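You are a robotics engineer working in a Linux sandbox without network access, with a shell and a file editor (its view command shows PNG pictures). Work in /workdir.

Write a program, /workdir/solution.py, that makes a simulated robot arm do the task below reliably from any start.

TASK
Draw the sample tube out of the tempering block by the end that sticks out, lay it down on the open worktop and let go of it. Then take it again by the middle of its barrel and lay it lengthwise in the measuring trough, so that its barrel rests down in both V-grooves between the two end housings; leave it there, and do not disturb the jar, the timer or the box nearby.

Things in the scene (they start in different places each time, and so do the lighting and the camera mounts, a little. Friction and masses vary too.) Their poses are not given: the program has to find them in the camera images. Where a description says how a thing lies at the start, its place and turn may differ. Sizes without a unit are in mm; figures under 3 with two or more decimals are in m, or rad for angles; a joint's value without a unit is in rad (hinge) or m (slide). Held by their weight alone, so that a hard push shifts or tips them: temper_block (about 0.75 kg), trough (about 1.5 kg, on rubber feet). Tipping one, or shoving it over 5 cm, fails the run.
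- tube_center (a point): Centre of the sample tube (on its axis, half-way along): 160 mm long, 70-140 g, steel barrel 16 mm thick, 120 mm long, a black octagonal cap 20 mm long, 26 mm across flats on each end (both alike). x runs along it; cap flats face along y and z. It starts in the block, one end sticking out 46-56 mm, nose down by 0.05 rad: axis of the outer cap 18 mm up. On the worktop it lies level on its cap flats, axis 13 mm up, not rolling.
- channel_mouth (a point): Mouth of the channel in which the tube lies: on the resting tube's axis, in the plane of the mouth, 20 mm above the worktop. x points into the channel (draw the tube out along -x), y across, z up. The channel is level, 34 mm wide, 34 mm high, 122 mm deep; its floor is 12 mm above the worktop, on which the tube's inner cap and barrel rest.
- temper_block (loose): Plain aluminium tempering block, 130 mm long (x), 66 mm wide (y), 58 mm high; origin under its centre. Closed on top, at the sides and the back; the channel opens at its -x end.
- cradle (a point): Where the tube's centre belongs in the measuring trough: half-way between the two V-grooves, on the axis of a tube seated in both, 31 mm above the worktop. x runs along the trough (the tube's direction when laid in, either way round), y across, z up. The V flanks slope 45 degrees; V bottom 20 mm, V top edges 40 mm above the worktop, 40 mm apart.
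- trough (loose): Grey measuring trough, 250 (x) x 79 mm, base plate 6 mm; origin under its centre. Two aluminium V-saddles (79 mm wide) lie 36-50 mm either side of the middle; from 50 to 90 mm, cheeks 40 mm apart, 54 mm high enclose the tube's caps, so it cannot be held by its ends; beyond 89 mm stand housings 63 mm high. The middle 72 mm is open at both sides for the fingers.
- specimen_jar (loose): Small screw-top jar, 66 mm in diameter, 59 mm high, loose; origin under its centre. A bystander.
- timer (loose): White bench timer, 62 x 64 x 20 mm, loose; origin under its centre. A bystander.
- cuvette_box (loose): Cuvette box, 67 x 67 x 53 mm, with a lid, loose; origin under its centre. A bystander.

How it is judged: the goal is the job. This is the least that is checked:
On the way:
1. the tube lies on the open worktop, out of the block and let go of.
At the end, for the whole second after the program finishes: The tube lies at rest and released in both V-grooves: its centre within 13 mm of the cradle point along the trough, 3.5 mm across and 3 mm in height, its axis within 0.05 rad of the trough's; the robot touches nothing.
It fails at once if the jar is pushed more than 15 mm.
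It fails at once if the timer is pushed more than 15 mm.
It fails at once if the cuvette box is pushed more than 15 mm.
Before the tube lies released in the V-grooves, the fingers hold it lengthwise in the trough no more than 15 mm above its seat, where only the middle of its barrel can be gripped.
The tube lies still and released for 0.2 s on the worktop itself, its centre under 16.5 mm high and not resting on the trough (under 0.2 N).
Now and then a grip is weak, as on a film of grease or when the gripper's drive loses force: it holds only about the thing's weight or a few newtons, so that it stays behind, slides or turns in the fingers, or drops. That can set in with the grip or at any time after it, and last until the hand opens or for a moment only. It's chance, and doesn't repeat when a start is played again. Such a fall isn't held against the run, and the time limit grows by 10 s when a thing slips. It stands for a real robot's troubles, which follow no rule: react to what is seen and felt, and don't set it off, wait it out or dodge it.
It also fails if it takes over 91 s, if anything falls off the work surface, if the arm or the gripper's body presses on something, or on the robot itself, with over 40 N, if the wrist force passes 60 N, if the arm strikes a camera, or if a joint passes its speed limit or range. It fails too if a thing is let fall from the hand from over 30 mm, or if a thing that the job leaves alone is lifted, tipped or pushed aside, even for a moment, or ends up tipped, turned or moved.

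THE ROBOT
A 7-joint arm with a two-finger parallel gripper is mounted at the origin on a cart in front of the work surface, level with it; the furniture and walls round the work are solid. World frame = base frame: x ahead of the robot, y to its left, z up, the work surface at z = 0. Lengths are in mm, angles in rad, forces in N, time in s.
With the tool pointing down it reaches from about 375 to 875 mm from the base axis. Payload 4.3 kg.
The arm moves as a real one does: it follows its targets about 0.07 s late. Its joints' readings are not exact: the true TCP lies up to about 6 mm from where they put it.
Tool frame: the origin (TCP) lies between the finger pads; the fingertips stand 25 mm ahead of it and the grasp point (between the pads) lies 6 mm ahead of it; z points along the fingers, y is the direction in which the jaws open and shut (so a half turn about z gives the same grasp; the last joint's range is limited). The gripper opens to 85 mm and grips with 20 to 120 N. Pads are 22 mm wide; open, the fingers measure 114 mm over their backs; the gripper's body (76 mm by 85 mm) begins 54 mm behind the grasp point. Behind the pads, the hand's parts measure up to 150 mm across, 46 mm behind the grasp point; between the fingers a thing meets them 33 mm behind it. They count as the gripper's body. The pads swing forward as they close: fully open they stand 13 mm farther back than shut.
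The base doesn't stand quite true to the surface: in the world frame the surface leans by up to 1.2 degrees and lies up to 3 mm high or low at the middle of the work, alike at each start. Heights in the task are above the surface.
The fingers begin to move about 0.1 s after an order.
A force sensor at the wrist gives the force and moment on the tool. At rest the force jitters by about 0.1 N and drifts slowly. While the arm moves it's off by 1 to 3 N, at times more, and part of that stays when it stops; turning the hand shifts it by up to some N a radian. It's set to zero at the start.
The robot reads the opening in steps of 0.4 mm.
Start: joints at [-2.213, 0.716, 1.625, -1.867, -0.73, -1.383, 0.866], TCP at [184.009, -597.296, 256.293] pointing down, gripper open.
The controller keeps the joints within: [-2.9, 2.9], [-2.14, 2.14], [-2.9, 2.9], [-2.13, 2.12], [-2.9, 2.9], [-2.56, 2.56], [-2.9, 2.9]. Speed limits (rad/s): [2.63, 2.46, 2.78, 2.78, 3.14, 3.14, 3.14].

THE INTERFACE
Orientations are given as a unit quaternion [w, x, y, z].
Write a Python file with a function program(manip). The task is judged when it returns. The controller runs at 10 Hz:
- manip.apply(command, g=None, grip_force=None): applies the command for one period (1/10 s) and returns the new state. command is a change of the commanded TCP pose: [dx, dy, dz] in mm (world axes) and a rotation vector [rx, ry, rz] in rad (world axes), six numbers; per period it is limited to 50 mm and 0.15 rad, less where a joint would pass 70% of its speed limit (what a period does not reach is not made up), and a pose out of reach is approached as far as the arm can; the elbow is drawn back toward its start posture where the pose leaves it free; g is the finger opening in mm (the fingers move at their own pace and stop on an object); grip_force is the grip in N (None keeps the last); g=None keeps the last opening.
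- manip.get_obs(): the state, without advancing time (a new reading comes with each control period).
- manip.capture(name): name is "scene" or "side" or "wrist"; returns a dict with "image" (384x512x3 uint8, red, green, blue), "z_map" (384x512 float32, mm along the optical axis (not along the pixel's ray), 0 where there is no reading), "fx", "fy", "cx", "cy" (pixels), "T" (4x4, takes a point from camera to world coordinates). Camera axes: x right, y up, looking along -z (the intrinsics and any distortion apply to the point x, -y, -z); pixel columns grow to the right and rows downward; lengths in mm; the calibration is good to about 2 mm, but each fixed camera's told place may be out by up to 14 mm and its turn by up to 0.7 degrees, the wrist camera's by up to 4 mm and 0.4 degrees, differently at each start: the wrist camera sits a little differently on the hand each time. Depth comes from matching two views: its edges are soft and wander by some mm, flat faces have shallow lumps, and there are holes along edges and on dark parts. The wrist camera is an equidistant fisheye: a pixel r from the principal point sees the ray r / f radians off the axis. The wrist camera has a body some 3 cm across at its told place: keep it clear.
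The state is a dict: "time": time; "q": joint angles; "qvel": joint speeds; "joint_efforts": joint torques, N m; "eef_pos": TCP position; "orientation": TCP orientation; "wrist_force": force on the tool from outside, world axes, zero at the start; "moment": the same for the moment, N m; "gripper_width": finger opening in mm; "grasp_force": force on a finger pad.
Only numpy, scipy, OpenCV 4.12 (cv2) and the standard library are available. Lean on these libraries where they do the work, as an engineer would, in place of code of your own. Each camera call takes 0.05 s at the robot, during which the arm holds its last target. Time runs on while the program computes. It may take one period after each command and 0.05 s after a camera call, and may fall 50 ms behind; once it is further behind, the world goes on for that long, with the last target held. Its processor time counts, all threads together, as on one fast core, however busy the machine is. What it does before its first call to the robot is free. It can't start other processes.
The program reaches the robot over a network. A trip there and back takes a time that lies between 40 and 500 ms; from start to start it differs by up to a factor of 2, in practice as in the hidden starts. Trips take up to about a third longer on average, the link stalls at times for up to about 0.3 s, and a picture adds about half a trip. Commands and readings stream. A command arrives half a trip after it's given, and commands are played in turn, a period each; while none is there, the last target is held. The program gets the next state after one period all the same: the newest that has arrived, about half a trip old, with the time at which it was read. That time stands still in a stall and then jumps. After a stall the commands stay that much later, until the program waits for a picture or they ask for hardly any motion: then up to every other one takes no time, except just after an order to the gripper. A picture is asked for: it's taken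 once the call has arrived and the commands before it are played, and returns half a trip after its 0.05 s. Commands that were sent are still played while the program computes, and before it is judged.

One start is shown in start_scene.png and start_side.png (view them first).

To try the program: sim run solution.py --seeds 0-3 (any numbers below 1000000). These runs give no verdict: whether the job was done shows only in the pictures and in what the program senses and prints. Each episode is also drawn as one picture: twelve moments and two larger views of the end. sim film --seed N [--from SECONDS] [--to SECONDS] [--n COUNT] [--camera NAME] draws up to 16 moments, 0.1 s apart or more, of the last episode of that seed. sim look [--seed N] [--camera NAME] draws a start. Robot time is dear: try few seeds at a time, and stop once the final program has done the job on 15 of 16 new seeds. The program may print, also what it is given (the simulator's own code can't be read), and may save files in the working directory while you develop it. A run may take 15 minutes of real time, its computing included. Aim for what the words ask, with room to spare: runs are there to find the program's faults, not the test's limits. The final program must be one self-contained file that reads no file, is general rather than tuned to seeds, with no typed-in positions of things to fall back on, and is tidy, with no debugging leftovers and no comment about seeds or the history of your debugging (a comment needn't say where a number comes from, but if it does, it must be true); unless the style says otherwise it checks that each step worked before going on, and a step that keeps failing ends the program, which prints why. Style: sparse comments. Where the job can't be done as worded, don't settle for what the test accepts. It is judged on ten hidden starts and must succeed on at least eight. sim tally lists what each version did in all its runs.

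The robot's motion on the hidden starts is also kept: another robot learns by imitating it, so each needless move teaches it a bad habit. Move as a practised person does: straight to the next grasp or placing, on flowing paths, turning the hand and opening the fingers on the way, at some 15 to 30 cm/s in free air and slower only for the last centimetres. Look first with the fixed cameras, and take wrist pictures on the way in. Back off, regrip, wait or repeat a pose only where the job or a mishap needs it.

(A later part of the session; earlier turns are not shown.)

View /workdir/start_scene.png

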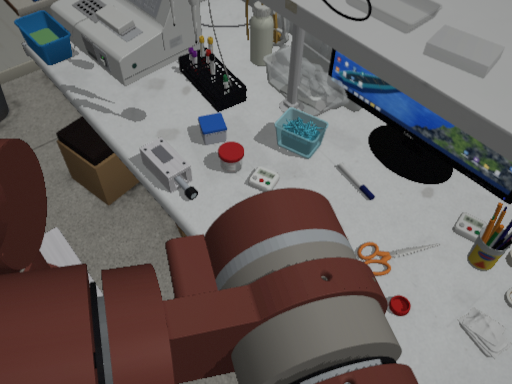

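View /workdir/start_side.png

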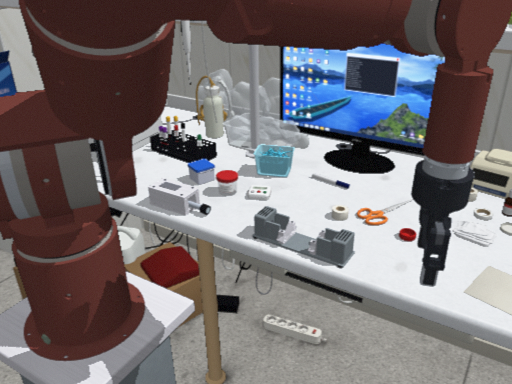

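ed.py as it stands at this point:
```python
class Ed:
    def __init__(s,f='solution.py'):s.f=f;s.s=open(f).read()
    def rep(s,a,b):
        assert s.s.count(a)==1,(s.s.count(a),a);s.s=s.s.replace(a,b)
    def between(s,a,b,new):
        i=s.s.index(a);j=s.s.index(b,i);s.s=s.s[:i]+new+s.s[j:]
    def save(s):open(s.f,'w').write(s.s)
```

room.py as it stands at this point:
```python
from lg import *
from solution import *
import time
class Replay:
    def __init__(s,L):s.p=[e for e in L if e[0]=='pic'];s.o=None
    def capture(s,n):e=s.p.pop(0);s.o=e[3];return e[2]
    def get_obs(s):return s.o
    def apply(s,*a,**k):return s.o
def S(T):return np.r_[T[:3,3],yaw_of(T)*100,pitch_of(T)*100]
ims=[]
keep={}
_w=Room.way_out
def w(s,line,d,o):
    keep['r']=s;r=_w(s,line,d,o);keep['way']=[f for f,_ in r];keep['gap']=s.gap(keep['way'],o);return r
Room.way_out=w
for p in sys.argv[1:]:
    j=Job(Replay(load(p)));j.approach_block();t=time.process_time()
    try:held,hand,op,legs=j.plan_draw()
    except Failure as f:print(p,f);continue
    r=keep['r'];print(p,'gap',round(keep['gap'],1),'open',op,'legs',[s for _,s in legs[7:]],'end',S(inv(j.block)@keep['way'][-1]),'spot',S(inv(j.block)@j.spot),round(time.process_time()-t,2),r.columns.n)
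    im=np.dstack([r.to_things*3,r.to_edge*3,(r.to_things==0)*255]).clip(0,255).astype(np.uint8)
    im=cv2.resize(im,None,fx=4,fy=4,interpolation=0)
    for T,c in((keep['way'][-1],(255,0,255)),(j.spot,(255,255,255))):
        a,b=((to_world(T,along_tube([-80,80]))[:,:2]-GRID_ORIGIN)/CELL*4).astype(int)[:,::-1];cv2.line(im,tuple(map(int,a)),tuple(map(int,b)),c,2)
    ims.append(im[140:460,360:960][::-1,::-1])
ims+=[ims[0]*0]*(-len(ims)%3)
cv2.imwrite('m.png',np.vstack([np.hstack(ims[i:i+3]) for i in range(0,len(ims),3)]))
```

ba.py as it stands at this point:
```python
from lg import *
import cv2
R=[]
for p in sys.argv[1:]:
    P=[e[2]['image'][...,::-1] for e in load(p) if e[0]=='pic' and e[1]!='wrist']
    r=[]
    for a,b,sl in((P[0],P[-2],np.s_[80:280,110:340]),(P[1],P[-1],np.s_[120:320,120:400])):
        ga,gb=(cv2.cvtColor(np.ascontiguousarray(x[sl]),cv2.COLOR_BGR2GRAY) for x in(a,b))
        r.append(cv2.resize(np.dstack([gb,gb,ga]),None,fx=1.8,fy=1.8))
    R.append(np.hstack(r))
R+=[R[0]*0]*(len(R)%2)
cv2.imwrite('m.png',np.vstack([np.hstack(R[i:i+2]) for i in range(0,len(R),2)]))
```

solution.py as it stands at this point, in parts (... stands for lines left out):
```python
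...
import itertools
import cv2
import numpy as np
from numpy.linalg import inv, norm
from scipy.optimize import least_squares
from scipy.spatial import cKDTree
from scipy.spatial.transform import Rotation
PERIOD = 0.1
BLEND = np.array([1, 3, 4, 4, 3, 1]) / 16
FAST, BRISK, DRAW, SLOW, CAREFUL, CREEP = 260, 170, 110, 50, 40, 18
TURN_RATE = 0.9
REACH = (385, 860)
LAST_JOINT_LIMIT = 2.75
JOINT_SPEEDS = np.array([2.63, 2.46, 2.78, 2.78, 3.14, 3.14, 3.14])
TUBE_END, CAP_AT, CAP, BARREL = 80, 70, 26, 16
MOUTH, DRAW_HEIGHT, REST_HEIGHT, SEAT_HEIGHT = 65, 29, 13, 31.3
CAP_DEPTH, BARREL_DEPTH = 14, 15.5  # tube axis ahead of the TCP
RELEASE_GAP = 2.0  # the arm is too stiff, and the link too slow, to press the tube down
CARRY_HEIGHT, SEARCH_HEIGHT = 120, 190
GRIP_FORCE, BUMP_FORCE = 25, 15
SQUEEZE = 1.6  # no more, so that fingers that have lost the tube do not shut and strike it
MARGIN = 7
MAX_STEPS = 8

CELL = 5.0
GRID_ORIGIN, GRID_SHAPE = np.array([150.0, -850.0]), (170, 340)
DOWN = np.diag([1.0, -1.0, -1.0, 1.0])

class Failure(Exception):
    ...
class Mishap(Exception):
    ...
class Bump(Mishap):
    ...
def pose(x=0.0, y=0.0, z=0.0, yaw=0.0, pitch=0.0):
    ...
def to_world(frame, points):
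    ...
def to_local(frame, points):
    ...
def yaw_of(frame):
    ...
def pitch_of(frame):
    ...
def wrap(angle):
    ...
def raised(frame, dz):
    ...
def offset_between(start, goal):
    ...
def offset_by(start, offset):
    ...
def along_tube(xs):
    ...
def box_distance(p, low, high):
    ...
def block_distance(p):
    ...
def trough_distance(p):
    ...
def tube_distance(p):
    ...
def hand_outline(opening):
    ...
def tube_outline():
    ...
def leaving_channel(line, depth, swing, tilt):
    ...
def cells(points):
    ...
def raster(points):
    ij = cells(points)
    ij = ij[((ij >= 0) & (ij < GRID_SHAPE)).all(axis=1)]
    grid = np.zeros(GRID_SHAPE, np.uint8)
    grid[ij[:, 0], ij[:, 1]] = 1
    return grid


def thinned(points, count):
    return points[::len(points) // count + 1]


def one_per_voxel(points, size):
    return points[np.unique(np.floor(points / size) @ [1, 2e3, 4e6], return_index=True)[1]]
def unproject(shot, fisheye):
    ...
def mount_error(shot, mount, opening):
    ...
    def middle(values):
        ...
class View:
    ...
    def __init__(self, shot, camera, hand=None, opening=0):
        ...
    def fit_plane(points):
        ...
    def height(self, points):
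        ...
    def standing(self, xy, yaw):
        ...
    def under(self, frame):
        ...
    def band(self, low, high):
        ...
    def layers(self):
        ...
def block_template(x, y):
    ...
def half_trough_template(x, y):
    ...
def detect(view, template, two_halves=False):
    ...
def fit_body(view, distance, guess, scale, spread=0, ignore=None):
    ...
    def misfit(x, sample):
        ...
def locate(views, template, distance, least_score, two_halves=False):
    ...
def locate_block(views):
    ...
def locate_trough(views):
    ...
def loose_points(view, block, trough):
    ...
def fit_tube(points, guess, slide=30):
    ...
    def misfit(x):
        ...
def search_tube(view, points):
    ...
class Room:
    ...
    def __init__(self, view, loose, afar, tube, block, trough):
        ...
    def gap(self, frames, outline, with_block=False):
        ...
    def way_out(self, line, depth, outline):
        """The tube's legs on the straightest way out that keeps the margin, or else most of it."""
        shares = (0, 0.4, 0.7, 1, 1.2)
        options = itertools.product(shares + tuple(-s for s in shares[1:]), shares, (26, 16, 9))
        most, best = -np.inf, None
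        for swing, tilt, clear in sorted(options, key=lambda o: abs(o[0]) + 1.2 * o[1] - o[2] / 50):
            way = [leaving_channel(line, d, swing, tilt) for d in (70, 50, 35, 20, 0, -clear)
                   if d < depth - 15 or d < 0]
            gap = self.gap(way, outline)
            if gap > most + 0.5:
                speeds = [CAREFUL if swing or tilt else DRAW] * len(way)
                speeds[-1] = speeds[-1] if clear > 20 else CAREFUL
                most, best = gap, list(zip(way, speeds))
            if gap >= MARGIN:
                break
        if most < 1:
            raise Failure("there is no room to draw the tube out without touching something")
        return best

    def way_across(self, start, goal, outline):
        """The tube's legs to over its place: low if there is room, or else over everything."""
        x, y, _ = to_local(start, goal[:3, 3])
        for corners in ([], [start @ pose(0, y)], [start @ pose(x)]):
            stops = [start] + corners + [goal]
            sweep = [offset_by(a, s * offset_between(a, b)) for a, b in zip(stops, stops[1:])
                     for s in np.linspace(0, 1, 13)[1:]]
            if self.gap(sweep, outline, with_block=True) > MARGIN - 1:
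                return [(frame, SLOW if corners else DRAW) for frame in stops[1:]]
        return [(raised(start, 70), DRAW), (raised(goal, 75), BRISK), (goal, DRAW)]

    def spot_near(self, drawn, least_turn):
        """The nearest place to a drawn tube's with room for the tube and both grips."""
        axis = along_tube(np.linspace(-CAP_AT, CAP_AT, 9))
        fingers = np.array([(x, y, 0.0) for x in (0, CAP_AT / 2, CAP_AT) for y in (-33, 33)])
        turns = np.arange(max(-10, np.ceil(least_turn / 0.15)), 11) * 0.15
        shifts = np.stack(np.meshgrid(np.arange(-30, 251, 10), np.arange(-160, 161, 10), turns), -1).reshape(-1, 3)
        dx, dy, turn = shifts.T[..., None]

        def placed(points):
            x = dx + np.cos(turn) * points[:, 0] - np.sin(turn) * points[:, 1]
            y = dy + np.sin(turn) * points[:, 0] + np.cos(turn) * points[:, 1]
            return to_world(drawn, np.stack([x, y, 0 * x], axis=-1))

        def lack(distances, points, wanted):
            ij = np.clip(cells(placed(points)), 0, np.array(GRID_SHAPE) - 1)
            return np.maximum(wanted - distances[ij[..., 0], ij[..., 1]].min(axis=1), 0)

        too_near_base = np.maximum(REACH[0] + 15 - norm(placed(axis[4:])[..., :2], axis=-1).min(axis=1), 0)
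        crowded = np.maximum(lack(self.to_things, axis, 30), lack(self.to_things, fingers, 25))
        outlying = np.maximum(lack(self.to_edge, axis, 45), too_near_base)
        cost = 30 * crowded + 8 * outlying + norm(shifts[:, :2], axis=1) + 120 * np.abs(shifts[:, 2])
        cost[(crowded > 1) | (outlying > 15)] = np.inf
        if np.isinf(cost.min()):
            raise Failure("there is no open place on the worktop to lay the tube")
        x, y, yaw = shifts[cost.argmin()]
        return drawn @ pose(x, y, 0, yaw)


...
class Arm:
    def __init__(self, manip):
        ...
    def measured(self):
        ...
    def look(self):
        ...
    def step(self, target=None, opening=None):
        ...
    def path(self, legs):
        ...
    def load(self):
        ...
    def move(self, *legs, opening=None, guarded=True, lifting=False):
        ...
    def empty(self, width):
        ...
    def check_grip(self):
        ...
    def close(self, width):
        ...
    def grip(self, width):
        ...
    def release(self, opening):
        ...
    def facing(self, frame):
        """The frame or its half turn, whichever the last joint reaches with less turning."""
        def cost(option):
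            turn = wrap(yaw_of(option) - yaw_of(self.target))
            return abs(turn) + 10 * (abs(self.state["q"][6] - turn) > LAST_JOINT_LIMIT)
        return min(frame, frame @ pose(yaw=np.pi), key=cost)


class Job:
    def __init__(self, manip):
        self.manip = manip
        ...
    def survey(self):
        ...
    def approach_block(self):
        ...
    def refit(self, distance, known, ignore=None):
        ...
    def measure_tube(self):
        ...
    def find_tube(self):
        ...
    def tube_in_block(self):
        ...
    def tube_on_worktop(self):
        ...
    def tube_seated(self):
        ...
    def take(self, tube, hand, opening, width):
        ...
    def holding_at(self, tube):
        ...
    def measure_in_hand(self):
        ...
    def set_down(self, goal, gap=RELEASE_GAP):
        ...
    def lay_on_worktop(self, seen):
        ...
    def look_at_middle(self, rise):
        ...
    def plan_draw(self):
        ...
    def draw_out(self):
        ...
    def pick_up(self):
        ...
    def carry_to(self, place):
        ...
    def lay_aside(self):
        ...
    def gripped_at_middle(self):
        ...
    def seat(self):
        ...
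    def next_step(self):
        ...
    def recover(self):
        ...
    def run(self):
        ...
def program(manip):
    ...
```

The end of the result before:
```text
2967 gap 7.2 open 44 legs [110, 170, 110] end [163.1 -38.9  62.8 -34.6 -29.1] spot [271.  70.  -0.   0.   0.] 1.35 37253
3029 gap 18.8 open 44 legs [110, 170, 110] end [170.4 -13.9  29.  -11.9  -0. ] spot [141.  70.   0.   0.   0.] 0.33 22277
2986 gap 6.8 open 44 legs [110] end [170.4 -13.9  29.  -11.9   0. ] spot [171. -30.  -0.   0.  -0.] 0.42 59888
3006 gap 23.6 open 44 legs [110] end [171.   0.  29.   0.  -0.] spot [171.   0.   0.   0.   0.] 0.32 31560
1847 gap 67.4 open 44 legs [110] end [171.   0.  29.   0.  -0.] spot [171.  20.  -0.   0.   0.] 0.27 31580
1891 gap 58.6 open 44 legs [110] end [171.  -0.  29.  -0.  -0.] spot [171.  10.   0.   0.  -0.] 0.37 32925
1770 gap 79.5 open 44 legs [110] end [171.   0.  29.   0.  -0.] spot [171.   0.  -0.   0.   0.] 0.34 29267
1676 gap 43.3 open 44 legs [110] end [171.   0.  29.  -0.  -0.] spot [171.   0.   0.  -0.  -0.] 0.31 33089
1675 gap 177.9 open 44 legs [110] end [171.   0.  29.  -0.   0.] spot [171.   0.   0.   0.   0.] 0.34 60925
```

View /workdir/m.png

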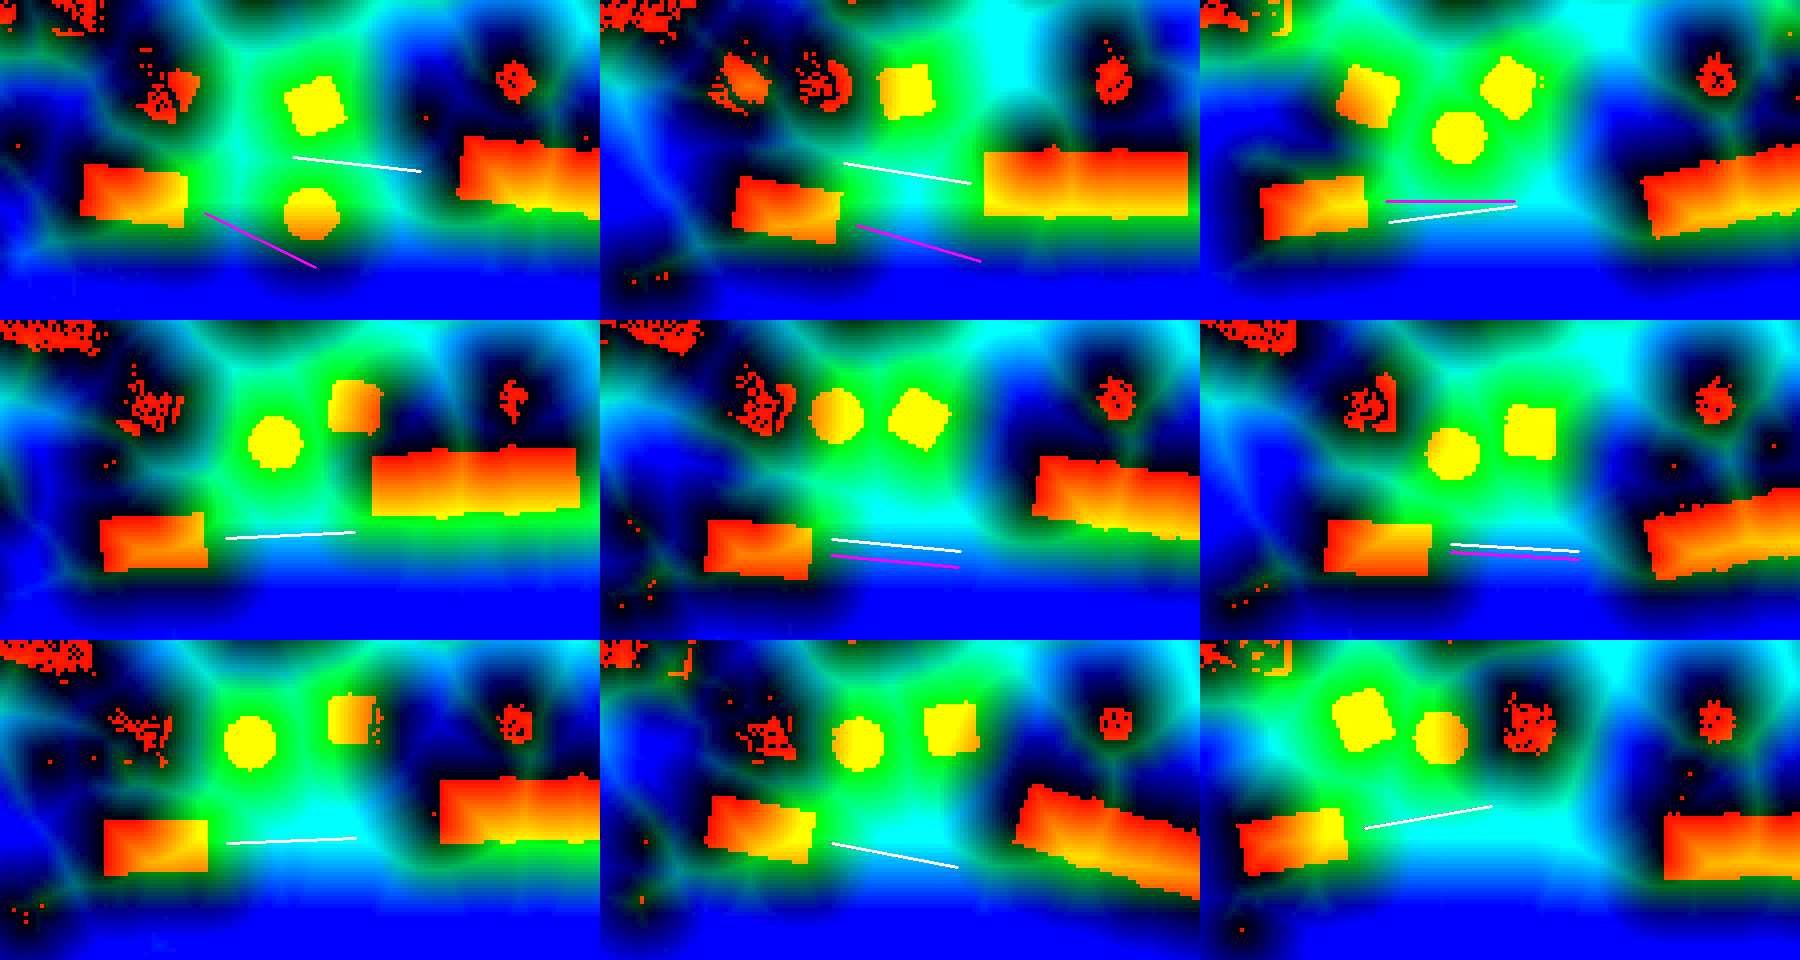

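```bash
cd /workdir; python - <<'E'
from ed import Ed
e=Ed()
e.rep("shares, (26, 16, 9))","shares, (26, 16, 8))")
e.rep("MARGIN = 7","MARGIN = 6")
e.rep("""        most, best = -np.inf, None
        for swing, tilt, clear in sorted(options, key=lambda o: abs(o[0]) + 1.2 * o[1] - o[2] / 50):
""","""
        def cost(option):
            swing, tilt, clear = option
            end = to_world(leaving_channel(line, -clear, swing, tilt), along_tube([CAP_AT]))
            return abs(swing) + 1.2 * tilt - clear / 50 + shortfall(self.to_edge, end, 45) / 60

        most, best = -np.inf, None
        for swing, tilt, clear in sorted(options, key=cost):
""")
e.between("        def lack(distances","        too_near_base","")
e.rep("""        too_near_base = np.maximum(REACH[0] + 15 - norm(placed(axis[4:])[..., :2], axis=-1).min(axis=1), 0)
        crowded = np.maximum(lack(self.to_things, axis, 30), lack(self.to_things, fingers, 25))
        outlying = np.maximum(lack(self.to_edge, axis, 45), too_near_base)
""","""        axis, fingers = placed(axis), placed(fingers)
        crowded = np.maximum(shortfall(self.to_things, axis, 30), shortfall(self.to_things, fingers, 25))
        outlying = np.maximum(shortfall(self.to_edge, axis, 45),
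                              REACH[0] + 15 - norm(axis[:, 4:, :2], axis=-1).min(axis=1))
""")
e.rep("def thinned(",'''def shortfall(distances, points, wanted):
    """By how much a set of points comes nearer than wanted, on a distance map."""
    ij = np.clip(cells(points), 0, np.array(GRID_SHAPE) - 1)
    return np.maximum(wanted - distances[ij[..., 0], ij[..., 1]].min(axis=-1), 0)


def thinned(''')
e.rep("with_block=True) > MARGIN - 1","with_block=True) > MARGIN")
e.save()
E
OMP_NUM_THREADS=1 python room.py 2967 3029 2986 3006 1847 1891 1770 1676 1675
cat solution.py devtail.py > dev.py; sim run dev.py --seeds 7;  sim run dev.py --seeds 4; python ba.py $(ls -tr runs | tail -2 | sed 's/r_//;s/.pkl//')
```

View /workdir/m.png

```bash
cd /workdir; cat solution.py
```

```text
2967 gap 7.3 open 44 legs [110] end [163.1  32.4  69.1  29.1 -34.6] spot [271.  70.  -0.   0.   0.] 1.04 37253
3029 gap 7.2 open 44 legs [110, 170, 110] end [153.  -0.  29.   0.  -0.] spot [141.  70.   0.   0.   0.] 0.33 22277
2986 gap 6.8 open 44 legs [110] end [170.4 -13.9  29.  -11.9   0. ] spot [171. -30.  -0.   0.  -0.] 0.38 59888
3006 gap 23.6 open 44 legs [110] end [171.   0.  29.   0.  -0.] spot [171.   0.   0.   0.   0.] 0.28 31560
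1847 gap 67.4 open 44 legs [110] end [171.   0.  29.   0.  -0.] spot [171.  20.  -0.   0.   0.] 0.33 31580
1891 gap 58.6 open 44 legs [110] end [171.  -0.  29.  -0.  -0.] spot [171.  10.   0.   0.  -0.] 0.33 32925
1770 gap 79.5 open 44 legs [110] end [171.   0.  29.   0.  -0.] spot [171.   0.  -0.   0.   0.] 0.35 29267
1676 gap 43.3 open 44 legs [110] end [171.   0.  29.  -0.  -0.] spot [171.   0.   0.  -0.  -0.] 0.31 33089
1675 gap 177.9 open 44 legs [110] end [171.   0.  29.  -0.   0.] spot [171.   0.   0.   0.   0.] 0.35 60925
seed 7: ran (27.19 s, 0.89 s of it while the program computed)
  peaks (forces smoothed over 0.04 s; joint_speed as a share of its limit): {'wrist_N': 9.8, 'joint_speed': 0.37}
  printed:
    3160
    5.8 tube True lvl [21.4  5.4] blk [38.6 -1.5 21.4 -0.1  5.4] trough [ 489.4   89.6   21.4 -311.9    5.4] spot None
    5.8 block [ 480.2  181.2   -1.6 -167.7   -0.7] trough [ 500.1 -353.9    1.6  144.1    0.7] mount [  75.8    4.8 -116.9]
    6.0 plan open 44 legs 8 [50, 40, 40, 40, 40, 40, 40, 110] [221.6  50.  105.9  29.1 -34.6]
    8.0 grip 25.6 21.4 err [-0.1  1.  -0.  -0.   0. ] [ 0.1 -0.1  1.1]
    14.2 inhand True [-68.8  -0.5 -14.8   0.7  -0.3] [  1.2  -0.  -14.6]
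    15.7 spot [271.  70.   0.   0.  -0.] [ 521.   -95.7   -0.2 -167.7   -0.7]
    17.3 tube True lvl [13. -0.] blk [271.3  70.4  13.5   1.1  -0.3] trough [ 258.5   12.4   13.5 -310.7   -0.3] spot [ 0.3  0.4 13.5  1.1 -0.3]
    19.1 grip 15.0 24.2 err [ 0.1  0.4 -0.1  0.  -0. ] [-1.1  0.4  9.6]
    21.6 inhand True [ -1.3  -0.  -16.2   0.1  -0.1] [ 68.7   0.  -16.1]
    21.6 refit [ 494.1 -353.9    2.7 -170.3   -1.2]
    25.0 tube True lvl [31.8 -0.1] blk [531.2  70.8  32.4  -2.5  -0.6] trough [ 0.7 -0.1 31.4  0.  -0.1] spot [260.2   0.8  32.4  -2.5  -0.6]
    Done: the tube lies in both V-grooves.
seed 7 drawn, picture: /workdir/pics/film_26_7.png
1 run
seed 4: ran (25.09 s, 0.94 s of it while the program computed)
  peaks (forces smoothed over 0.04 s; joint_speed as a share of its limit): {'wrist_N': 9.11, 'joint_speed': 0.56}
  printed:
    3179
    5.6 tube True lvl [21.2  5. ] blk [35.1  0.4 21.2 -0.1  5. ] trough [338.3  39.7  21.2 297.6   5. ] spot None
    5.6 block [ 462.4  116.5   -0.  -173.7   -1. ] trough [ 496.1 -256.6    3.3  156.9    0.9] mount [  74.9    3.6 -120.9]
    5.7 plan open 44 legs 10 [50, 110, 110, 110, 110, 110, 40, 110, 170, 110] [223.   0.  43.  -0.  -0.]
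    7.9 grip 25.2 25.7 err [-0.2  0.8 -0.2  0.   0. ] [0.4 0.3 0.4]
    12.0 inhand True [-68.9  -0.6 -15.1   0.7   0. ] [  1.1  -0.1 -15.1]
    13.4 spot [141.  70.   0.   0.  -0.] [ 508.   -34.2    1.2 -173.7   -1. ]
    15.1 tube True lvl [12.9 -0.1] blk [141.3  70.4  12.5   1.1  -0.2] trough [222.1 -11.9  12.5 298.8  -0.2] spot [ 0.3  0.4 12.5  1.1 -0.2]
    16.9 grip 15.0 24.1 err [ 0.1  0.5 -0.1 -0.  -0. ] [-0.7  1.9  9.1]
    19.2 inhand True [ -1.9   0.1 -16.4   0.2   0. ] [ 68.1   0.3 -16.4]
    19.3 refit [ 492.3 -259.2    2.9 -158.3   -1.3]
    22.8 tube True lvl [31.6 -0.1] blk [366.1  91.9  31.   15.4  -0.4] trough [ 0.7 -0.1 31.4 -0.1 -0. ] spot [225.1  21.9  31.   15.4  -0.4]
    Done: the tube lies in both V-grooves.
seed 4 drawn, picture: /workdir/pics/film_27_4.png
1 run
```

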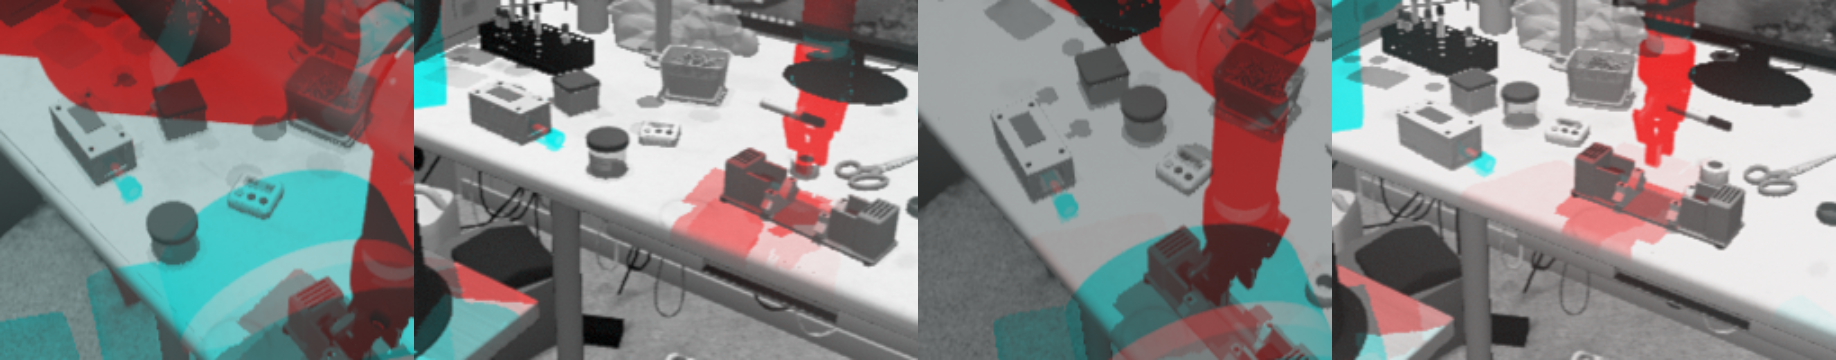

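```text
"""Draw the sample tube out of its block, lay it down, regrip it and seat it in the trough.

Poses are 4x4 matrices in the world frame, lengths are in mm. The block's x axis points out of
its mouth; the tube's and the trough's x axes point toward the hand's camera side.
"""
import itertools

import cv2
import numpy as np
from numpy.linalg import inv, norm
from scipy.optimize import least_squares
from scipy.spatial import cKDTree
from scipy.spatial.transform import Rotation

PERIOD = 0.1
BLEND = np.array([1, 3, 4, 4, 3, 1]) / 16
FAST, BRISK, DRAW, SLOW, CAREFUL, CREEP = 260, 170, 110, 50, 40, 18
TURN_RATE = 0.9
REACH = (385, 860)
LAST_JOINT_LIMIT = 2.75
JOINT_SPEEDS = np.array([2.63, 2.46, 2.78, 2.78, 3.14, 3.14, 3.14])

TUBE_END, CAP_AT, CAP, BARREL = 80, 70, 26, 16
MOUTH, DRAW_HEIGHT, REST_HEIGHT, SEAT_HEIGHT = 65, 29, 13, 31.3
CAP_DEPTH, BARREL_DEPTH = 14, 15.5  # tube axis ahead of the TCP
RELEASE_GAP = 2.0  # the arm is too stiff, and the link too slow, to press the tube down
CARRY_HEIGHT, SEARCH_HEIGHT = 120, 190
GRIP_FORCE, BUMP_FORCE = 25, 15
SQUEEZE = 1.6  # no more, so that fingers that have lost the tube do not shut and strike it
MARGIN = 6
MAX_STEPS = 8

CELL = 5.0
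GRID_ORIGIN, GRID_SHAPE = np.array([150.0, -850.0]), (170, 340)
DOWN = np.diag([1.0, -1.0, -1.0, 1.0])


class Failure(Exception):
    """The job cannot go on."""


class Mishap(Exception):
    """A step did not work and may be tried again."""


class Bump(Mishap):
    """The hand or the tube met something."""


# Geometry

def pose(x=0.0, y=0.0, z=0.0, yaw=0.0, pitch=0.0):
    cy, sy, cp, sp = np.cos(yaw), np.sin(yaw), np.cos(pitch), np.sin(pitch)
    return np.array([[cy * cp, -sy, cy * sp, x], [sy * cp, cy, sy * sp, y],
                     [-sp, 0, cp, z], [0, 0, 0, 1]])


def to_world(frame, points):
    return points @ frame[:3, :3].T + frame[:3, 3]


def to_local(frame, points):
    return (points - frame[:3, 3]) @ frame[:3, :3]


def yaw_of(frame):
    return np.arctan2(frame[1, 0], frame[0, 0])


def pitch_of(frame):
    return -np.arcsin(np.clip(frame[2, 0], -1, 1))


def wrap(angle):
    return (angle + np.pi) % (2 * np.pi) - np.pi


def raised(frame, dz):
    return pose(z=dz) @ frame


def offset_between(start, goal):
    """Translation and rotation vector, in world axes."""
    return np.r_[goal[:3, 3] - start[:3, 3], Rotation.from_matrix(goal[:3, :3] @ start[:3, :3].T).as_rotvec()]


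def offset_by(start, offset):
    frame = pose(*(start[:3, 3] + offset[:3]))
    frame[:3, :3] = Rotation.from_rotvec(offset[3:]).as_matrix() @ start[:3, :3]
    return frame


def along_tube(xs):
    return np.outer(xs, [1.0, 0, 0])


def box_distance(p, low, high):
    q = np.maximum(np.subtract(low, p), p - high)
    return norm(np.maximum(q, 0), axis=-1) + np.minimum(q.max(axis=-1), 0)


def block_distance(p):
    return np.maximum(box_distance(p, (-MOUTH, -33, -50), (MOUTH, 33, 58)),
                      -box_distance(p, (-57, -17, 12), (200, 17, 46)))


def trough_distance(p):
    p = np.concatenate([np.abs(p[..., :2]), p[..., 2:]], axis=-1)
    groove = (p[..., 2] - 20 - p[..., 1]) / np.sqrt(2)
    saddle = np.maximum(box_distance(p, (36, -30, -50), (50, 30, 40)), groove)
    return np.minimum.reduce([saddle, box_distance(p, (36, 25, -50), (50, 39.5, 26)),
                              box_distance(p, (-125, -35, -50), (125, 35, 6)),
                              box_distance(p, (50, 20, -50), (90, 26, 54)),
                              box_distance(p, (89, -29.5, -50), (122, 29.5, 63))])


def tube_distance(p):
    q = np.stack([np.abs(p[..., 0]), np.hypot(p[..., 1], p[..., 2])], axis=-1)
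    return np.minimum(box_distance(q, (-70, -8), (70, 8)),
                      box_distance(q, (60, -13.3), (TUBE_END, 13.3)))


def hand_outline(opening):
    """Points on the fingers and the underside of the hand, in the tool frame."""
    half = opening / 2
    sections = [(24.5, 11, 0, 7), (15, 11, 0, 12), (0, 11, 0, 12), (-15, 12, 0, 13), (-20, 14, 0, 24),
                (-25, 14, 0, 31), (-32, 14, -half, 35), (-40, 18, -half, 40), (-48, 42, -half, 44)]
    return np.array([(x, side * (half + y), z) for z, wide, inner, outer in sections
                     for x in np.linspace(-wide, wide, 5) for y in np.linspace(inner, outer, 4)
                     for side in (-1, 1)])


def tube_outline():
    rings = [(x, 14) for x in (-80, -70, -60, 60, 70, 80)] + [(x, 8) for x in range(-50, 51, 10)]
    return np.array([(x, r * np.cos(a), r * np.sin(a)) for x, r in rings for a in np.arange(8) * np.pi / 4])


def leaving_channel(line, depth, swing, tilt):
    """The tube with its inner end this deep, angled by these shares of the channel's play."""
    offset = max(-3, 3 - 0.3 * depth)
    slope = 10.5 / max(depth, 35)
    return (line @ pose(MOUTH - depth, swing * offset, DRAW_HEIGHT + tilt * offset,
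                        np.arctan(swing * slope), -np.arctan(tilt * slope)) @ pose(TUBE_END))


# Perception

def cells(points):
    return np.floor((points[..., :2] - GRID_ORIGIN) / CELL).astype(int)


def raster(points):
    ij = cells(points)
    ij = ij[((ij >= 0) & (ij < GRID_SHAPE)).all(axis=1)]
    grid = np.zeros(GRID_SHAPE, np.uint8)
    grid[ij[:, 0], ij[:, 1]] = 1
    return grid


def shortfall(distances, points, wanted):
    """By how much a set of points comes nearer than wanted, on a distance map."""
    ij = np.clip(cells(points), 0, np.array(GRID_SHAPE) - 1)
    return np.maximum(wanted - distances[ij[..., 0], ij[..., 1]].min(axis=-1), 0)


def thinned(points, count):
    return points[::len(points) // count + 1]


def one_per_voxel(points, size):
    return points[np.unique(np.floor(points / size) @ [1, 2e3, 4e6], return_index=True)[1]]


def unproject(shot, fisheye):
    """Camera-frame points of the pixels with a reading, their colours, and which are off edges."""
    depth = shot["z_map"]
    rows, cols = np.nonzero(depth > 0)
    x, y = (cols - shot["cx"]) / shot["fx"], (rows - shot["cy"]) / shot["fy"]
    if fisheye:
        angle = np.maximum(np.hypot(x, y), 1e-9)
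        stretch = np.tan(angle) / angle
        x, y = x * stretch, y * stretch
    z = depth[rows, cols]
    step = cv2.dilate(depth, None) - cv2.erode(np.where(depth > 0, depth, np.float32(1e6)), None)
    return (np.column_stack([x * z, -y * z, -z]), shot["image"][rows, cols],
            step[rows, cols] < 0.025 * z)


def mount_error(shot, mount, opening):
    """Shift of the wrist camera's readings in the tool frame, from how it sees the open fingers."""
    points = to_world(mount, unproject(shot, True)[0])
    x, y, z = points[points[:, 2] < 30].T

    def middle(values):
        if len(values) < 30:
            raise Failure("the wrist camera does not see the fingers")
        return np.median(values)

    at_pads = (z > -18) & (z < 2)
    dy = np.mean([middle(y[at_pads & (np.abs(x) < 6) & (np.abs(side * y - opening / 2) < 7)])
                  for side in (-1, 1)])
    out = np.abs(y - dy) - opening / 2
    dx = middle(x[at_pads & (out > 2) & (out < 5.5) & (np.abs(x - 11) < 7)]) - 11
    above_link = z - (1.09 * out - 51.6)  # the inner links' slanting faces
    on_link = (x - dx > -8) & (x - dx < 10) & (out > -14) & (out < 1)
    dz = 0.0
    for window in (8, 4, 3):
        dz = middle(above_link[on_link & (np.abs(above_link - dz) < window)])
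    return np.array([dx, dy, dz])


class View:
    """A depth picture as world points, with the worktop's plane fitted to it."""

    def __init__(self, shot, camera, hand=None, opening=0):
        points, colours, smooth = unproject(shot, hand is not None)
        points = to_world(camera, points)
        self.eye = camera[:3, 3]
        if hand is None:
            radius = norm(points[:, :2], axis=1)
            keep = near = (radius > REACH[0] - 60) & (radius < REACH[1] + 90)
        else:
            x, y, z = to_local(hand, points).T
            keep = ((z > 30) | ((np.abs(x) > 25) & (z > -35))
                    | ((np.abs(y) < opening / 2 - 3) & (z > -25)))
            near = keep & (norm(points[:, :2] - self.eye[:2], axis=1) < 230)
        self.plane = self.fit_plane(points[near & (np.abs(points[:, 2]) < 35)])
        self.points, self.smooth = points[keep], smooth[keep]
        self.heights = self.height(self.points)
        red, green, blue = colours[keep].T.astype(np.float32)
        bright = np.maximum(np.maximum(red, green), blue)
        self.grey = bright - np.minimum(np.minimum(red, green), blue) < 0.25 * bright + 10

    @staticmethod
    def fit_plane(points):
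        if len(points) < 500:
            raise Failure("the worktop is not in view")
        points = thinned(points, 5000)
        design = np.column_stack([points[:, :2], np.ones(len(points))])
        plane = np.array([0, 0, np.median(points[:, 2])])
        for tolerance in (15, 10, 6, 4, 3, 2.5, 2.5):
            inliers = np.abs(design @ plane - points[:, 2]) < tolerance
            plane = np.linalg.lstsq(design[inliers], points[inliers, 2], rcond=None)[0]
        return plane

    def height(self, points):
        return points[..., 2] - points[..., :2] @ self.plane[:2] - self.plane[2]

    def standing(self, xy, yaw):
        """The level frame on the worktop at xy."""
        up = np.array([-self.plane[0], -self.plane[1], 1])
        up /= norm(up)
        side = np.cross(up, [np.cos(yaw), np.sin(yaw), 0])
        side /= norm(side)
        frame = np.eye(4)
        frame[:3] = np.column_stack([np.cross(side, up), side, up,
                                     [*xy, np.dot(xy, self.plane[:2]) + self.plane[2]]])
        return frame

    def under(self, frame):
        return self.standing(frame[:2, 3], yaw_of(frame))

    def band(self, low, high):
        return (self.heights > low) & (self.heights < high)

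    def layers(self):
        """Top-down maps of tall grey things, low things, and places with nothing sought."""
        tall = self.band(45, 72) & self.grey
        other = self.band(-6, 6) | self.band(80, 150) | (self.band(14, 150) & ~self.grey)
        return np.dstack([raster(self.points[mask & self.smooth])
                          for mask in (tall, self.band(14, 40), other)]).astype(np.float32)


def block_template(x, y):
    body = (np.abs(x) < MOUTH) & (y < 33)
    ring = (np.abs(x) < 90) & (y < 55) & ~((np.abs(x) < 72) & (y < 40))
    tube = (x > 75) & (x < 115) & (y < 13)
    front = (x > 72) & (x < 135) & (y < 45) & ~((x < 125) & (y < 20))
    return [1.0 * body - ring, 2.0 * tube - front, 0.5 * front - 2.0 * body - tube]


def half_trough_template(x, y):
    body = (x > 45) & (x < 122) & (y < 33)
    ring = (x > 0) & (x < 150) & (y < 62) & ~((x > 32) & (x < 130) & (y < 44))
    saddle = (x > 32) & (x < 90) & (y < 40)
    gap = (x > 0) & (x < 30) & (y < 40)
    return [1.0 * body - ring, 0.5 * saddle - 0.5 * ring, 0.5 * gap - 2.0 * body]


def detect(view, template, two_halves=False):
    """Score and pose of the best top-down match of a template."""
    layers, size, turns = view.layers(), 30, 36
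    u, v = np.mgrid[-size:size + 1, -size:size + 1] * CELL
    yaws = np.arange(turns) * 2 * np.pi / turns
    scores = []
    for c, s in zip(np.cos(yaws), np.sin(yaws)):
        weights = np.dstack(template(u * c + v * s, np.abs(v * c - u * s))).astype(np.float32)
        scores.append(cv2.matchTemplate(layers, weights, cv2.TM_CCORR))
    scores = np.array(scores)
    if two_halves:
        scores = np.minimum(scores[:turns // 2], scores[turns // 2:])
    k, i, j = np.unravel_index(scores.argmax(), scores.shape)
    return scores[k, i, j], view.standing(GRID_ORIGIN + (np.array([i, j]) + size + 0.5) * CELL, yaws[k])


def fit_body(view, distance, guess, scale, spread=0, ignore=None):
    """Fit a thing standing on the worktop; returns its pose and the share of points it explains."""
    guess = view.under(guess)
    points = view.points[view.band(10, 70) & view.grey]
    p = thinned(to_local(guess, points[norm(points - guess[:3, 3], axis=1) < 170]), 12000)
    if ignore is not None:
        p = p[tube_distance(to_local(inv(guess) @ ignore, p)) > 6]
    p = p[distance(p) < spread + 15]
    if len(p) < 100:
        return guess, 0.0

    def misfit(x, sample):
        return distance(to_local(pose(x[0], x[1], 0, x[2]), sample))

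    few, offsets = thinned(p, 300), np.arange(-spread, spread + 1, 8)
    x = min(itertools.product(offsets, offsets, [0.0]),
            key=lambda start: np.minimum(np.abs(misfit(start, few)), 8).sum())
    for f_scale, count in ((3 * scale, 600), (scale, 3000)):
        sample = thinned(p[misfit(x, p) < 10], count)
        x = least_squares(misfit, x, args=(sample,), loss="cauchy", f_scale=f_scale,
                          x_scale=(1, 1, 0.01), ftol=1e-4, max_nfev=20).x
    return guess @ pose(x[0], x[1], 0, x[2]), np.mean(np.abs(misfit(x, sample)) < 2.5 * scale)


def locate(views, template, distance, least_score, two_halves=False):
    """A thing's pose in the fixed view that shows it best, and that view; None if none does."""
    score, guess, view = max(((*detect(v, template, two_halves), v) for v in views), key=lambda m: m[0])
    if score < least_score:
        return None, None
    return fit_body(view, distance, guess, 2.5, spread=8)[0], view


def locate_block(views):
    return locate(views, block_template, block_distance, 150)


def locate_trough(views):
    return locate(views, half_trough_template, trough_distance, 70, two_halves=True)


def loose_points(view, block, trough):
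    """Points above the worktop that belong to neither the block nor the trough."""
    points = view.points[view.band(11, 220) & view.smooth]
    points = one_per_voxel(points[norm(points[:, :2] - view.eye[:2], axis=1) < 380], 1.5)
    for frame, distance in ((block, block_distance), (trough, trough_distance)):
        points = points[distance(to_local(frame, points)) > 3]
    return points


def fit_tube(points, guess, slide=30):
    """Fit the tube near a guess; returns its pose and support, which is 0 if it is not there."""
    p = to_local(guess, points)
    p = thinned(p[(np.hypot(p[:, 1], p[:, 2]) < 28) & (np.abs(p[:, 0]) < TUBE_END + slide + 10)], 1500)
    if len(p) < 60:
        return guess, 0

    def misfit(x):
        return tube_distance(to_local(pose(*x), p))

    x = min(([s, 0.0, 0, 0, 0] for s in np.arange(-slide, slide + 1, 5)),
            key=lambda start: np.minimum(np.abs(misfit(start)), 5).sum())
    for f_scale in (2.5, 0.7):
        x = least_squares(misfit, x, loss="cauchy", f_scale=f_scale,
                          x_scale=(1, 1, 1, 0.01, 0.01), ftol=1e-4, max_nfev=20).x
    tube = guess @ pose(*x)
    p = to_local(tube, points)
    gaps = tube_distance(p)
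    along = np.abs(p[np.abs(gaps) < 1.5, 0])
    found = (np.sum(along > 60) > 30 and np.sum(along < 57) > 30
             and len(along) > 0.75 * np.sum(gaps < 7))
    return tube, len(along) if found else 0


def search_tube(view, points):
    """Look for the tube anywhere among the points, trying slender lines of them first."""
< truncated lines 381-586 >
...  if (self.state["time"] > before["time"] and now < width + 3
                    and (abs(now - before["gripper_width"]) < 0.2
                         or self.state["grasp_force"] > 0.75 * GRIP_FORCE)):
                if self.empty(width):
                    break
                return self.state["grasp_force"]
        raise Mishap("the fingers did not close on the tube")

    def grip(self, width):
        for _ in range(3):
            if self.close(width) > GRIP_FORCE / 2:
                self.held_width, self.gripped_at = width, self.target[2, 3]
                return
            print(f"{self.state['time']:.1f} s: the grip is weak")
            self.release(width + 12)
        raise Mishap("the grip stays weak")

    def release(self, opening):
        self.held_width = None
        for _ in range(25):
            self.step(opening=opening)
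            if self.state["gripper_width"] > opening - 8:
                return
        raise Failure("the fingers do not open")

    def facing(self, frame):
        """The frame or its half turn, whichever the last joint reaches with less turning."""
        def cost(option):
            turn = wrap(yaw_of(option) - yaw_of(self.target))
            return abs(turn) + 10 * (abs(self.state["q"][6] - turn) > LAST_JOINT_LIMIT)
        return min(frame, frame @ pose(yaw=np.pi), key=cost)


class Job:
    def __init__(self, manip):
        self.manip = manip
        views = self.survey()
        self.block = locate_block(views)[0]
        if self.block is None:
            raise Failure("the fixed cameras do not show the block")
        self.trough, self.far_view = locate_trough(views)
        self.arm = Arm(manip)
        self.view = self.afar = self.loose = self.tube = self.spot = self.in_hand = None
        self.has_rested = False

    def survey(self):
        return [View(shot, shot["T"]) for shot in [self.manip.capture(name) for name in ("scene", "side")]]

    def approach_block(self):
        """Swing round the base to above the cap and measure the block and the tube from there."""
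        start, goal = self.arm.target, self.block @ pose(MOUTH + 58, 0, 148) @ DOWN
        legs = []
        for s in np.linspace(0, 1, 9)[1:-1]:
            x, y, z = (1 - s) * start[:3, 3] + s * goal[:3, 3]
            out = ((1 - s) * norm(start[:2, 3]) + s * norm(goal[:2, 3])) / np.hypot(x, y)
            yaw = yaw_of(start) + s * wrap(yaw_of(goal) - yaw_of(start))
            legs.append((pose(x * out, y * out, z, yaw) @ DOWN, FAST))
        self.arm.move(*legs, (goal, FAST))

        self.view = self.arm.look()[0]
        self.block, share = fit_body(self.view, block_distance, self.block, 0.8, spread=32)
        if share < 0.6:
            raise Failure("the wrist camera does not find the block")
        if self.trough is None:  # the arm may have hidden it
            self.trough, self.far_view = locate_trough(self.survey())
        if self.trough is None:
            raise Failure("the fixed cameras do not show the trough")
        # The block, seen by both, shows how far the fixed camera is out.
        far = self.far_view
        far_block, share = fit_body(far, block_distance, self.block, 2.5, spread=32)
        shift = (self.block - far_block)[:3, 3] * (share > 0.6)
        self.trough = self.view.under(pose(*shift) @ self.trough)
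        self.afar = [far.points[mask] + shift for mask in (far.band(-6, 6), far.band(14, 100) & far.smooth)]
        self.tube = self.block @ pose(MOUTH - 29, 0, 21.5, pitch=0.05)
        if not self.measure_tube():
            self.find_tube()

    def refit(self, distance, known, ignore=None):
        """A thing's pose from the last view, or None if the view does not show it well."""
        if norm(known[:2, 3] - self.arm.target[:2, 3]) > 220:
            return None
        found, share = fit_body(self.view, distance, known, 0.8, spread=24, ignore=ignore)
        return found if share > 0.6 else None

    def measure_tube(self):
        """Update the tube's pose from the last view, starting from where it should be."""
        self.loose = loose_points(self.view, self.block, self.trough)
        tube, support = fit_tube(self.loose, self.tube)
        tube = tube if support else search_tube(self.view, self.loose)
        if tube is not None:
            self.tube = tube
        return tube is not None

    def find_tube(self):
        """Rise with open fingers and look for the tube round where it was last."""
        arm = self.arm
        last = self.view.standing(self.tube[:2, 3], yaw_of(arm.target))
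        for dx, height in ((0, CARRY_HEIGHT - 10), (100, SEARCH_HEIGHT), (-130, SEARCH_HEIGHT)):
            lift = CARRY_HEIGHT - 20 - self.view.height(arm.target[:3, 3])
            if lift > 0 and arm.state["gripper_width"] < CAP + 3:
                arm.release(round(arm.state["gripper_width"]) + 18)
            legs = [(raised(arm.target, lift), BRISK)] if lift > 0 else []
            arm.move(*legs, (last @ pose(dx, 0, height) @ DOWN, FAST),
                     opening=None if legs else CAP + 18, guarded=False)
            self.view = arm.look()[0]
            block, trough = self.refit(block_distance, self.block), self.refit(trough_distance, self.trough)
            self.block = self.block if block is None else block
            self.trough = self.trough if trough is None else trough
            if self.measure_tube():
                return
        raise Failure("the tube is nowhere to be seen")

    def tube_in_block(self):
        ends = to_local(self.block, to_world(self.tube, along_tube([-TUBE_END, TUBE_END])))
        return any(abs(x) < MOUTH and abs(y) < 17 and z < 46 for x, y, z in ends)

    def tube_on_worktop(self):
        caps = self.view.height(to_world(self.tube, along_tube([-CAP_AT, CAP_AT])))
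        return np.abs(caps - REST_HEIGHT).max() < 3

    def tube_seated(self):
        tube = inv(self.trough @ pose(z=SEAT_HEIGHT)) @ self.tube
        return (np.abs(tube[:3, 3]) < (10, 2.5, 2)).all() and norm(tube[1:3, 0]) < 0.035

    def take(self, tube, hand, opening, width):
        arm = self.arm
        legs = [(hand @ pose(z=-25), BRISK), (hand @ pose(z=-5), SLOW * 1.5), (hand, CREEP * 1.5)]
        aside = norm(to_local(hand, arm.target[:3, 3])[:2])
        turn = abs(wrap(yaw_of(hand) - yaw_of(arm.target)))
        above = self.view.height(arm.target[:3, 3]) - self.view.height(hand[:3, 3])
        if aside + 80 * turn > 8:
            legs.insert(0, (hand @ pose(z=-np.clip(above, 45, 75)), BRISK))
        arm.move(*legs, opening=opening)
        arm.grip(width)
        self.in_hand = inv(hand) @ tube

    def holding_at(self, tube):
        return tube @ inv(self.in_hand)

    def measure_in_hand(self):
        """Look at the held tube and note how it sits in the fingers; returns its pose or None."""
        self.view, hand = self.arm.look()
        points = loose_points(self.view, self.block, self.trough)
        points = points[np.abs(to_local(hand, points)[:, 1]) < 20]
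        grip = hand @ pose(z=BARREL_DEPTH)
        for turn in (0, 0.25, -0.25, 0.5, -0.5, 0.8, -0.8, 1.1, -1.1):
            guess = grip @ pose(pitch=turn) @ inv(grip) @ hand @ self.in_hand
            tube, support = fit_tube(points, guess)
            if support:
                self.in_hand = inv(hand) @ tube
                return tube
        return None

    def set_down(self, goal, gap=RELEASE_GAP):
        """Lower the tube to goal and let go of it."""
        arm, hand = self.arm, self.holding_at(raised(goal, gap))
        above = arm.target[2, 3] - hand[2, 3]
        legs = [(raised(hand, dz), speed) for dz, speed in ((55, DRAW), (22, DRAW), (5, SLOW))
                if above > dz + 2]
        try:
            arm.move(*legs, (hand, CREEP))
        except Bump:
            if arm.target[2, 3] - hand[2, 3] > 13:
                raise
        arm.release(arm.held_width + 18)
        self.tube, self.in_hand = goal, None

    def lay_on_worktop(self, seen):
        """Set the tube down with the hand level; if it has tilted, the worktop rights it."""
        centre, axis = (DOWN @ self.in_hand)[:3, 3], (DOWN @ self.in_hand)[:3, 0]
        along = centre[0] / axis[0]
        depth = max(along * axis[2] - centre[2], CAP_DEPTH - 1)
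        self.in_hand = DOWN @ pose(along, 0, -depth)
        place = self.view.under(self.arm.target) @ pose(along, 0, REST_HEIGHT)
        self.set_down(place, RELEASE_GAP if seen else 8)

    def look_at_middle(self, rise):
        """Lift the open fingers clear of the laid tube and look at it from over its middle."""
        over = self.tube @ pose(z=BARREL_DEPTH + rise) @ DOWN
        self.arm.move((raised(self.arm.target, rise - 8), BRISK), (over, BRISK), guarded=False)
        self.view = self.arm.look()[0]

    def plan_draw(self):
        """The tube's pose as it will be held, the hand's pose and opening, and the hand's legs."""
        tube = inv(self.block) @ self.tube
        tube = tube if tube[0, 0] > 0 else tube @ pose(yaw=np.pi)
        line = self.block
        if abs(yaw_of(tube)) > 0.06:  # mostly out already, and askew
            at_mouth = to_world(tube, along_tube([(MOUTH - tube[0, 3]) / tube[0, 0]]))[0]
            line = self.block @ pose(*at_mouth[:2], yaw=yaw_of(tube)) @ pose(-MOUTH)
        x, y, z = to_local(line, to_world(self.block @ tube, along_tube([CAP_AT])))[0]
        held = line @ pose(x, y, z, pitch=np.clip(pitch_of(tube), 0.03, 0.12)) @ pose(-CAP_AT)
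        grip = pose(CAP_AT, 0, CAP_DEPTH + max(0, 15 - z)) @ DOWN

        room = Room(self.view, self.loose, self.afar, self.tube, self.block, self.trough)
        opening = next((w for w in (CAP + 18, CAP + 13)
                        if room.gap([held @ grip], hand_outline(w)) > MARGIN), CAP + 9)
        outline = np.vstack([tube_outline(), to_world(grip, hand_outline(CAP))])
        way = room.way_out(line, MOUTH + TUBE_END + CAP_AT - x, outline)
        least_turn = min(self.arm.state["q"][6] + 0.2 - LAST_JOINT_LIMIT, 0)
        self.spot = self.view.under(room.spot_near(line @ pose(MOUTH + TUBE_END + 26), least_turn))

        # Lift it off the channel's floor before levelling it.
        legs = [(raised(held @ pose(8), 3.5), SLOW)] + way
        legs += room.way_across(way[-1][0], self.spot @ pose(z=DRAW_HEIGHT), outline)
        return held, held @ grip, opening, [(frame @ grip, speed) for frame, speed in legs]

    def draw_out(self):
        held, hand, opening, legs = self.plan_draw()
        self.take(held, hand, opening, CAP)
        self.arm.move(*legs)
        self.lay_on_worktop(self.measure_in_hand() is not None)

    def pick_up(self):
        """Grip the tube as near its middle as there is room for the fingers."""
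        base = self.arm.facing(self.view.under(self.tube))
        centre, axis = (inv(base) @ self.tube)[:3, 3], (inv(base) @ self.tube)[:3, 0]
        slope = -np.arctan(axis[2] / axis[0])
        tube = base @ pose(*centre, pitch=slope)
        others = self.loose[tube_distance(to_local(tube, self.loose)) > 6]
        tree = cKDTree(np.vstack([others, self.view.eye + [0, 0, 1000]]))
        for along in (0, 8, -8, 16, -16, 28, -28, 42, -42, CAP_AT, -CAP_AT):
            width = CAP if abs(along) == CAP_AT else BARREL
            for depth, spare in itertools.product((BARREL_DEPTH, BARREL_DEPTH + 4), (22, 10)):
                hand = (tube @ pose(along, pitch=np.clip(slope, -0.35, 0.35) - slope)
                        @ pose(z=depth) @ DOWN)
                outline = to_world(hand, hand_outline(width + spare))
                gap = min(self.view.height(outline).min(), tree.query(outline)[0].min() - 2,
                          block_distance(to_local(self.block, outline)).min(),
                          trough_distance(to_local(self.trough, outline)).min())
                if gap > 2.5 and REACH[0] - 10 < norm(hand[:2, 3]) < REACH[1]:
                    return self.take(tube, hand, width + spare, width)
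        raise Failure("the tube lies where the fingers cannot get at it")

    def carry_to(self, place):
        """Lift the tube clear of everything and bring the hand over a place on the worktop."""
        arm = self.arm
        lift = CARRY_HEIGHT - 10 - self.view.height(arm.target[:3, 3])
        legs = [(raised(arm.target, lift), BRISK)] if lift > 0 else []
        arm.move(*legs, (place @ pose(z=CARRY_HEIGHT) @ DOWN, FAST), lifting=True)

    def lay_aside(self):
        self.carry_to(self.arm.facing(self.spot) @ pose(-(DOWN @ self.in_hand)[0, 3]))
        self.lay_on_worktop(self.measure_in_hand() is not None)

    def gripped_at_middle(self):
        held = DOWN @ self.in_hand
        return abs(held[0, 3]) < 18 and abs(pitch_of(held)) < 0.3

    def seat(self):
        """Carry the tube to the trough and lower it in; False if it sits badly in the fingers."""
        self.trough = self.arm.facing(self.trough)
        self.carry_to(self.trough)
        tube = self.measure_in_hand()
        if tube is None or not self.gripped_at_middle():
            return False
        trough = self.refit(trough_distance, self.trough, ignore=tube)
        if trough is None:
            raise Mishap("the wrist camera does not find the trough")
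        self.trough = trough
        self.set_down(self.trough @ pose(z=SEAT_HEIGHT))
        return True

    def next_step(self):
        """Do what the tube's present state calls for and look at the result; True when seated."""
        in_trough = False
        if not self.arm.held_width and self.tube_in_block():
            self.draw_out()
        else:
            if not self.arm.held_width:
                self.has_rested |= self.tube_on_worktop()
                self.pick_up()
            in_trough = self.has_rested and self.gripped_at_middle() and self.seat()
            if not in_trough:
                self.lay_aside()
        self.look_at_middle(60 if in_trough else 42)
        if not self.measure_tube():
            raise Mishap("the tube is not where it was laid")
        return in_trough and self.tube_seated()

    def recover(self):
        """Keep hold of a tube that is in the air; otherwise let go and find it."""
        arm = self.arm
        if arm.held_width and self.view.height(arm.target[:3, 3]) > 50:
            return
        arm.held_width = None
        if self.in_hand is not None:
            self.tube = arm.measured() @ self.in_hand
        self.in_hand = None
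        self.find_tube()

    def run(self):
        self.approach_block()
        for _ in range(MAX_STEPS):
            try:
                if self.next_step():
                    return
            except Mishap as mishap:
                print(f"{self.arm.state['time']:.1f} s: {mishap}")
                self.recover()
        raise Failure("the tube is still not seated after repeated tries")


def program(manip):
    try:
        Job(manip).run()
        print("Done: the tube lies in both V-grooves.")
    except (Failure, Mishap) as reason:
        print(f"Stopped: {reason}.")
```

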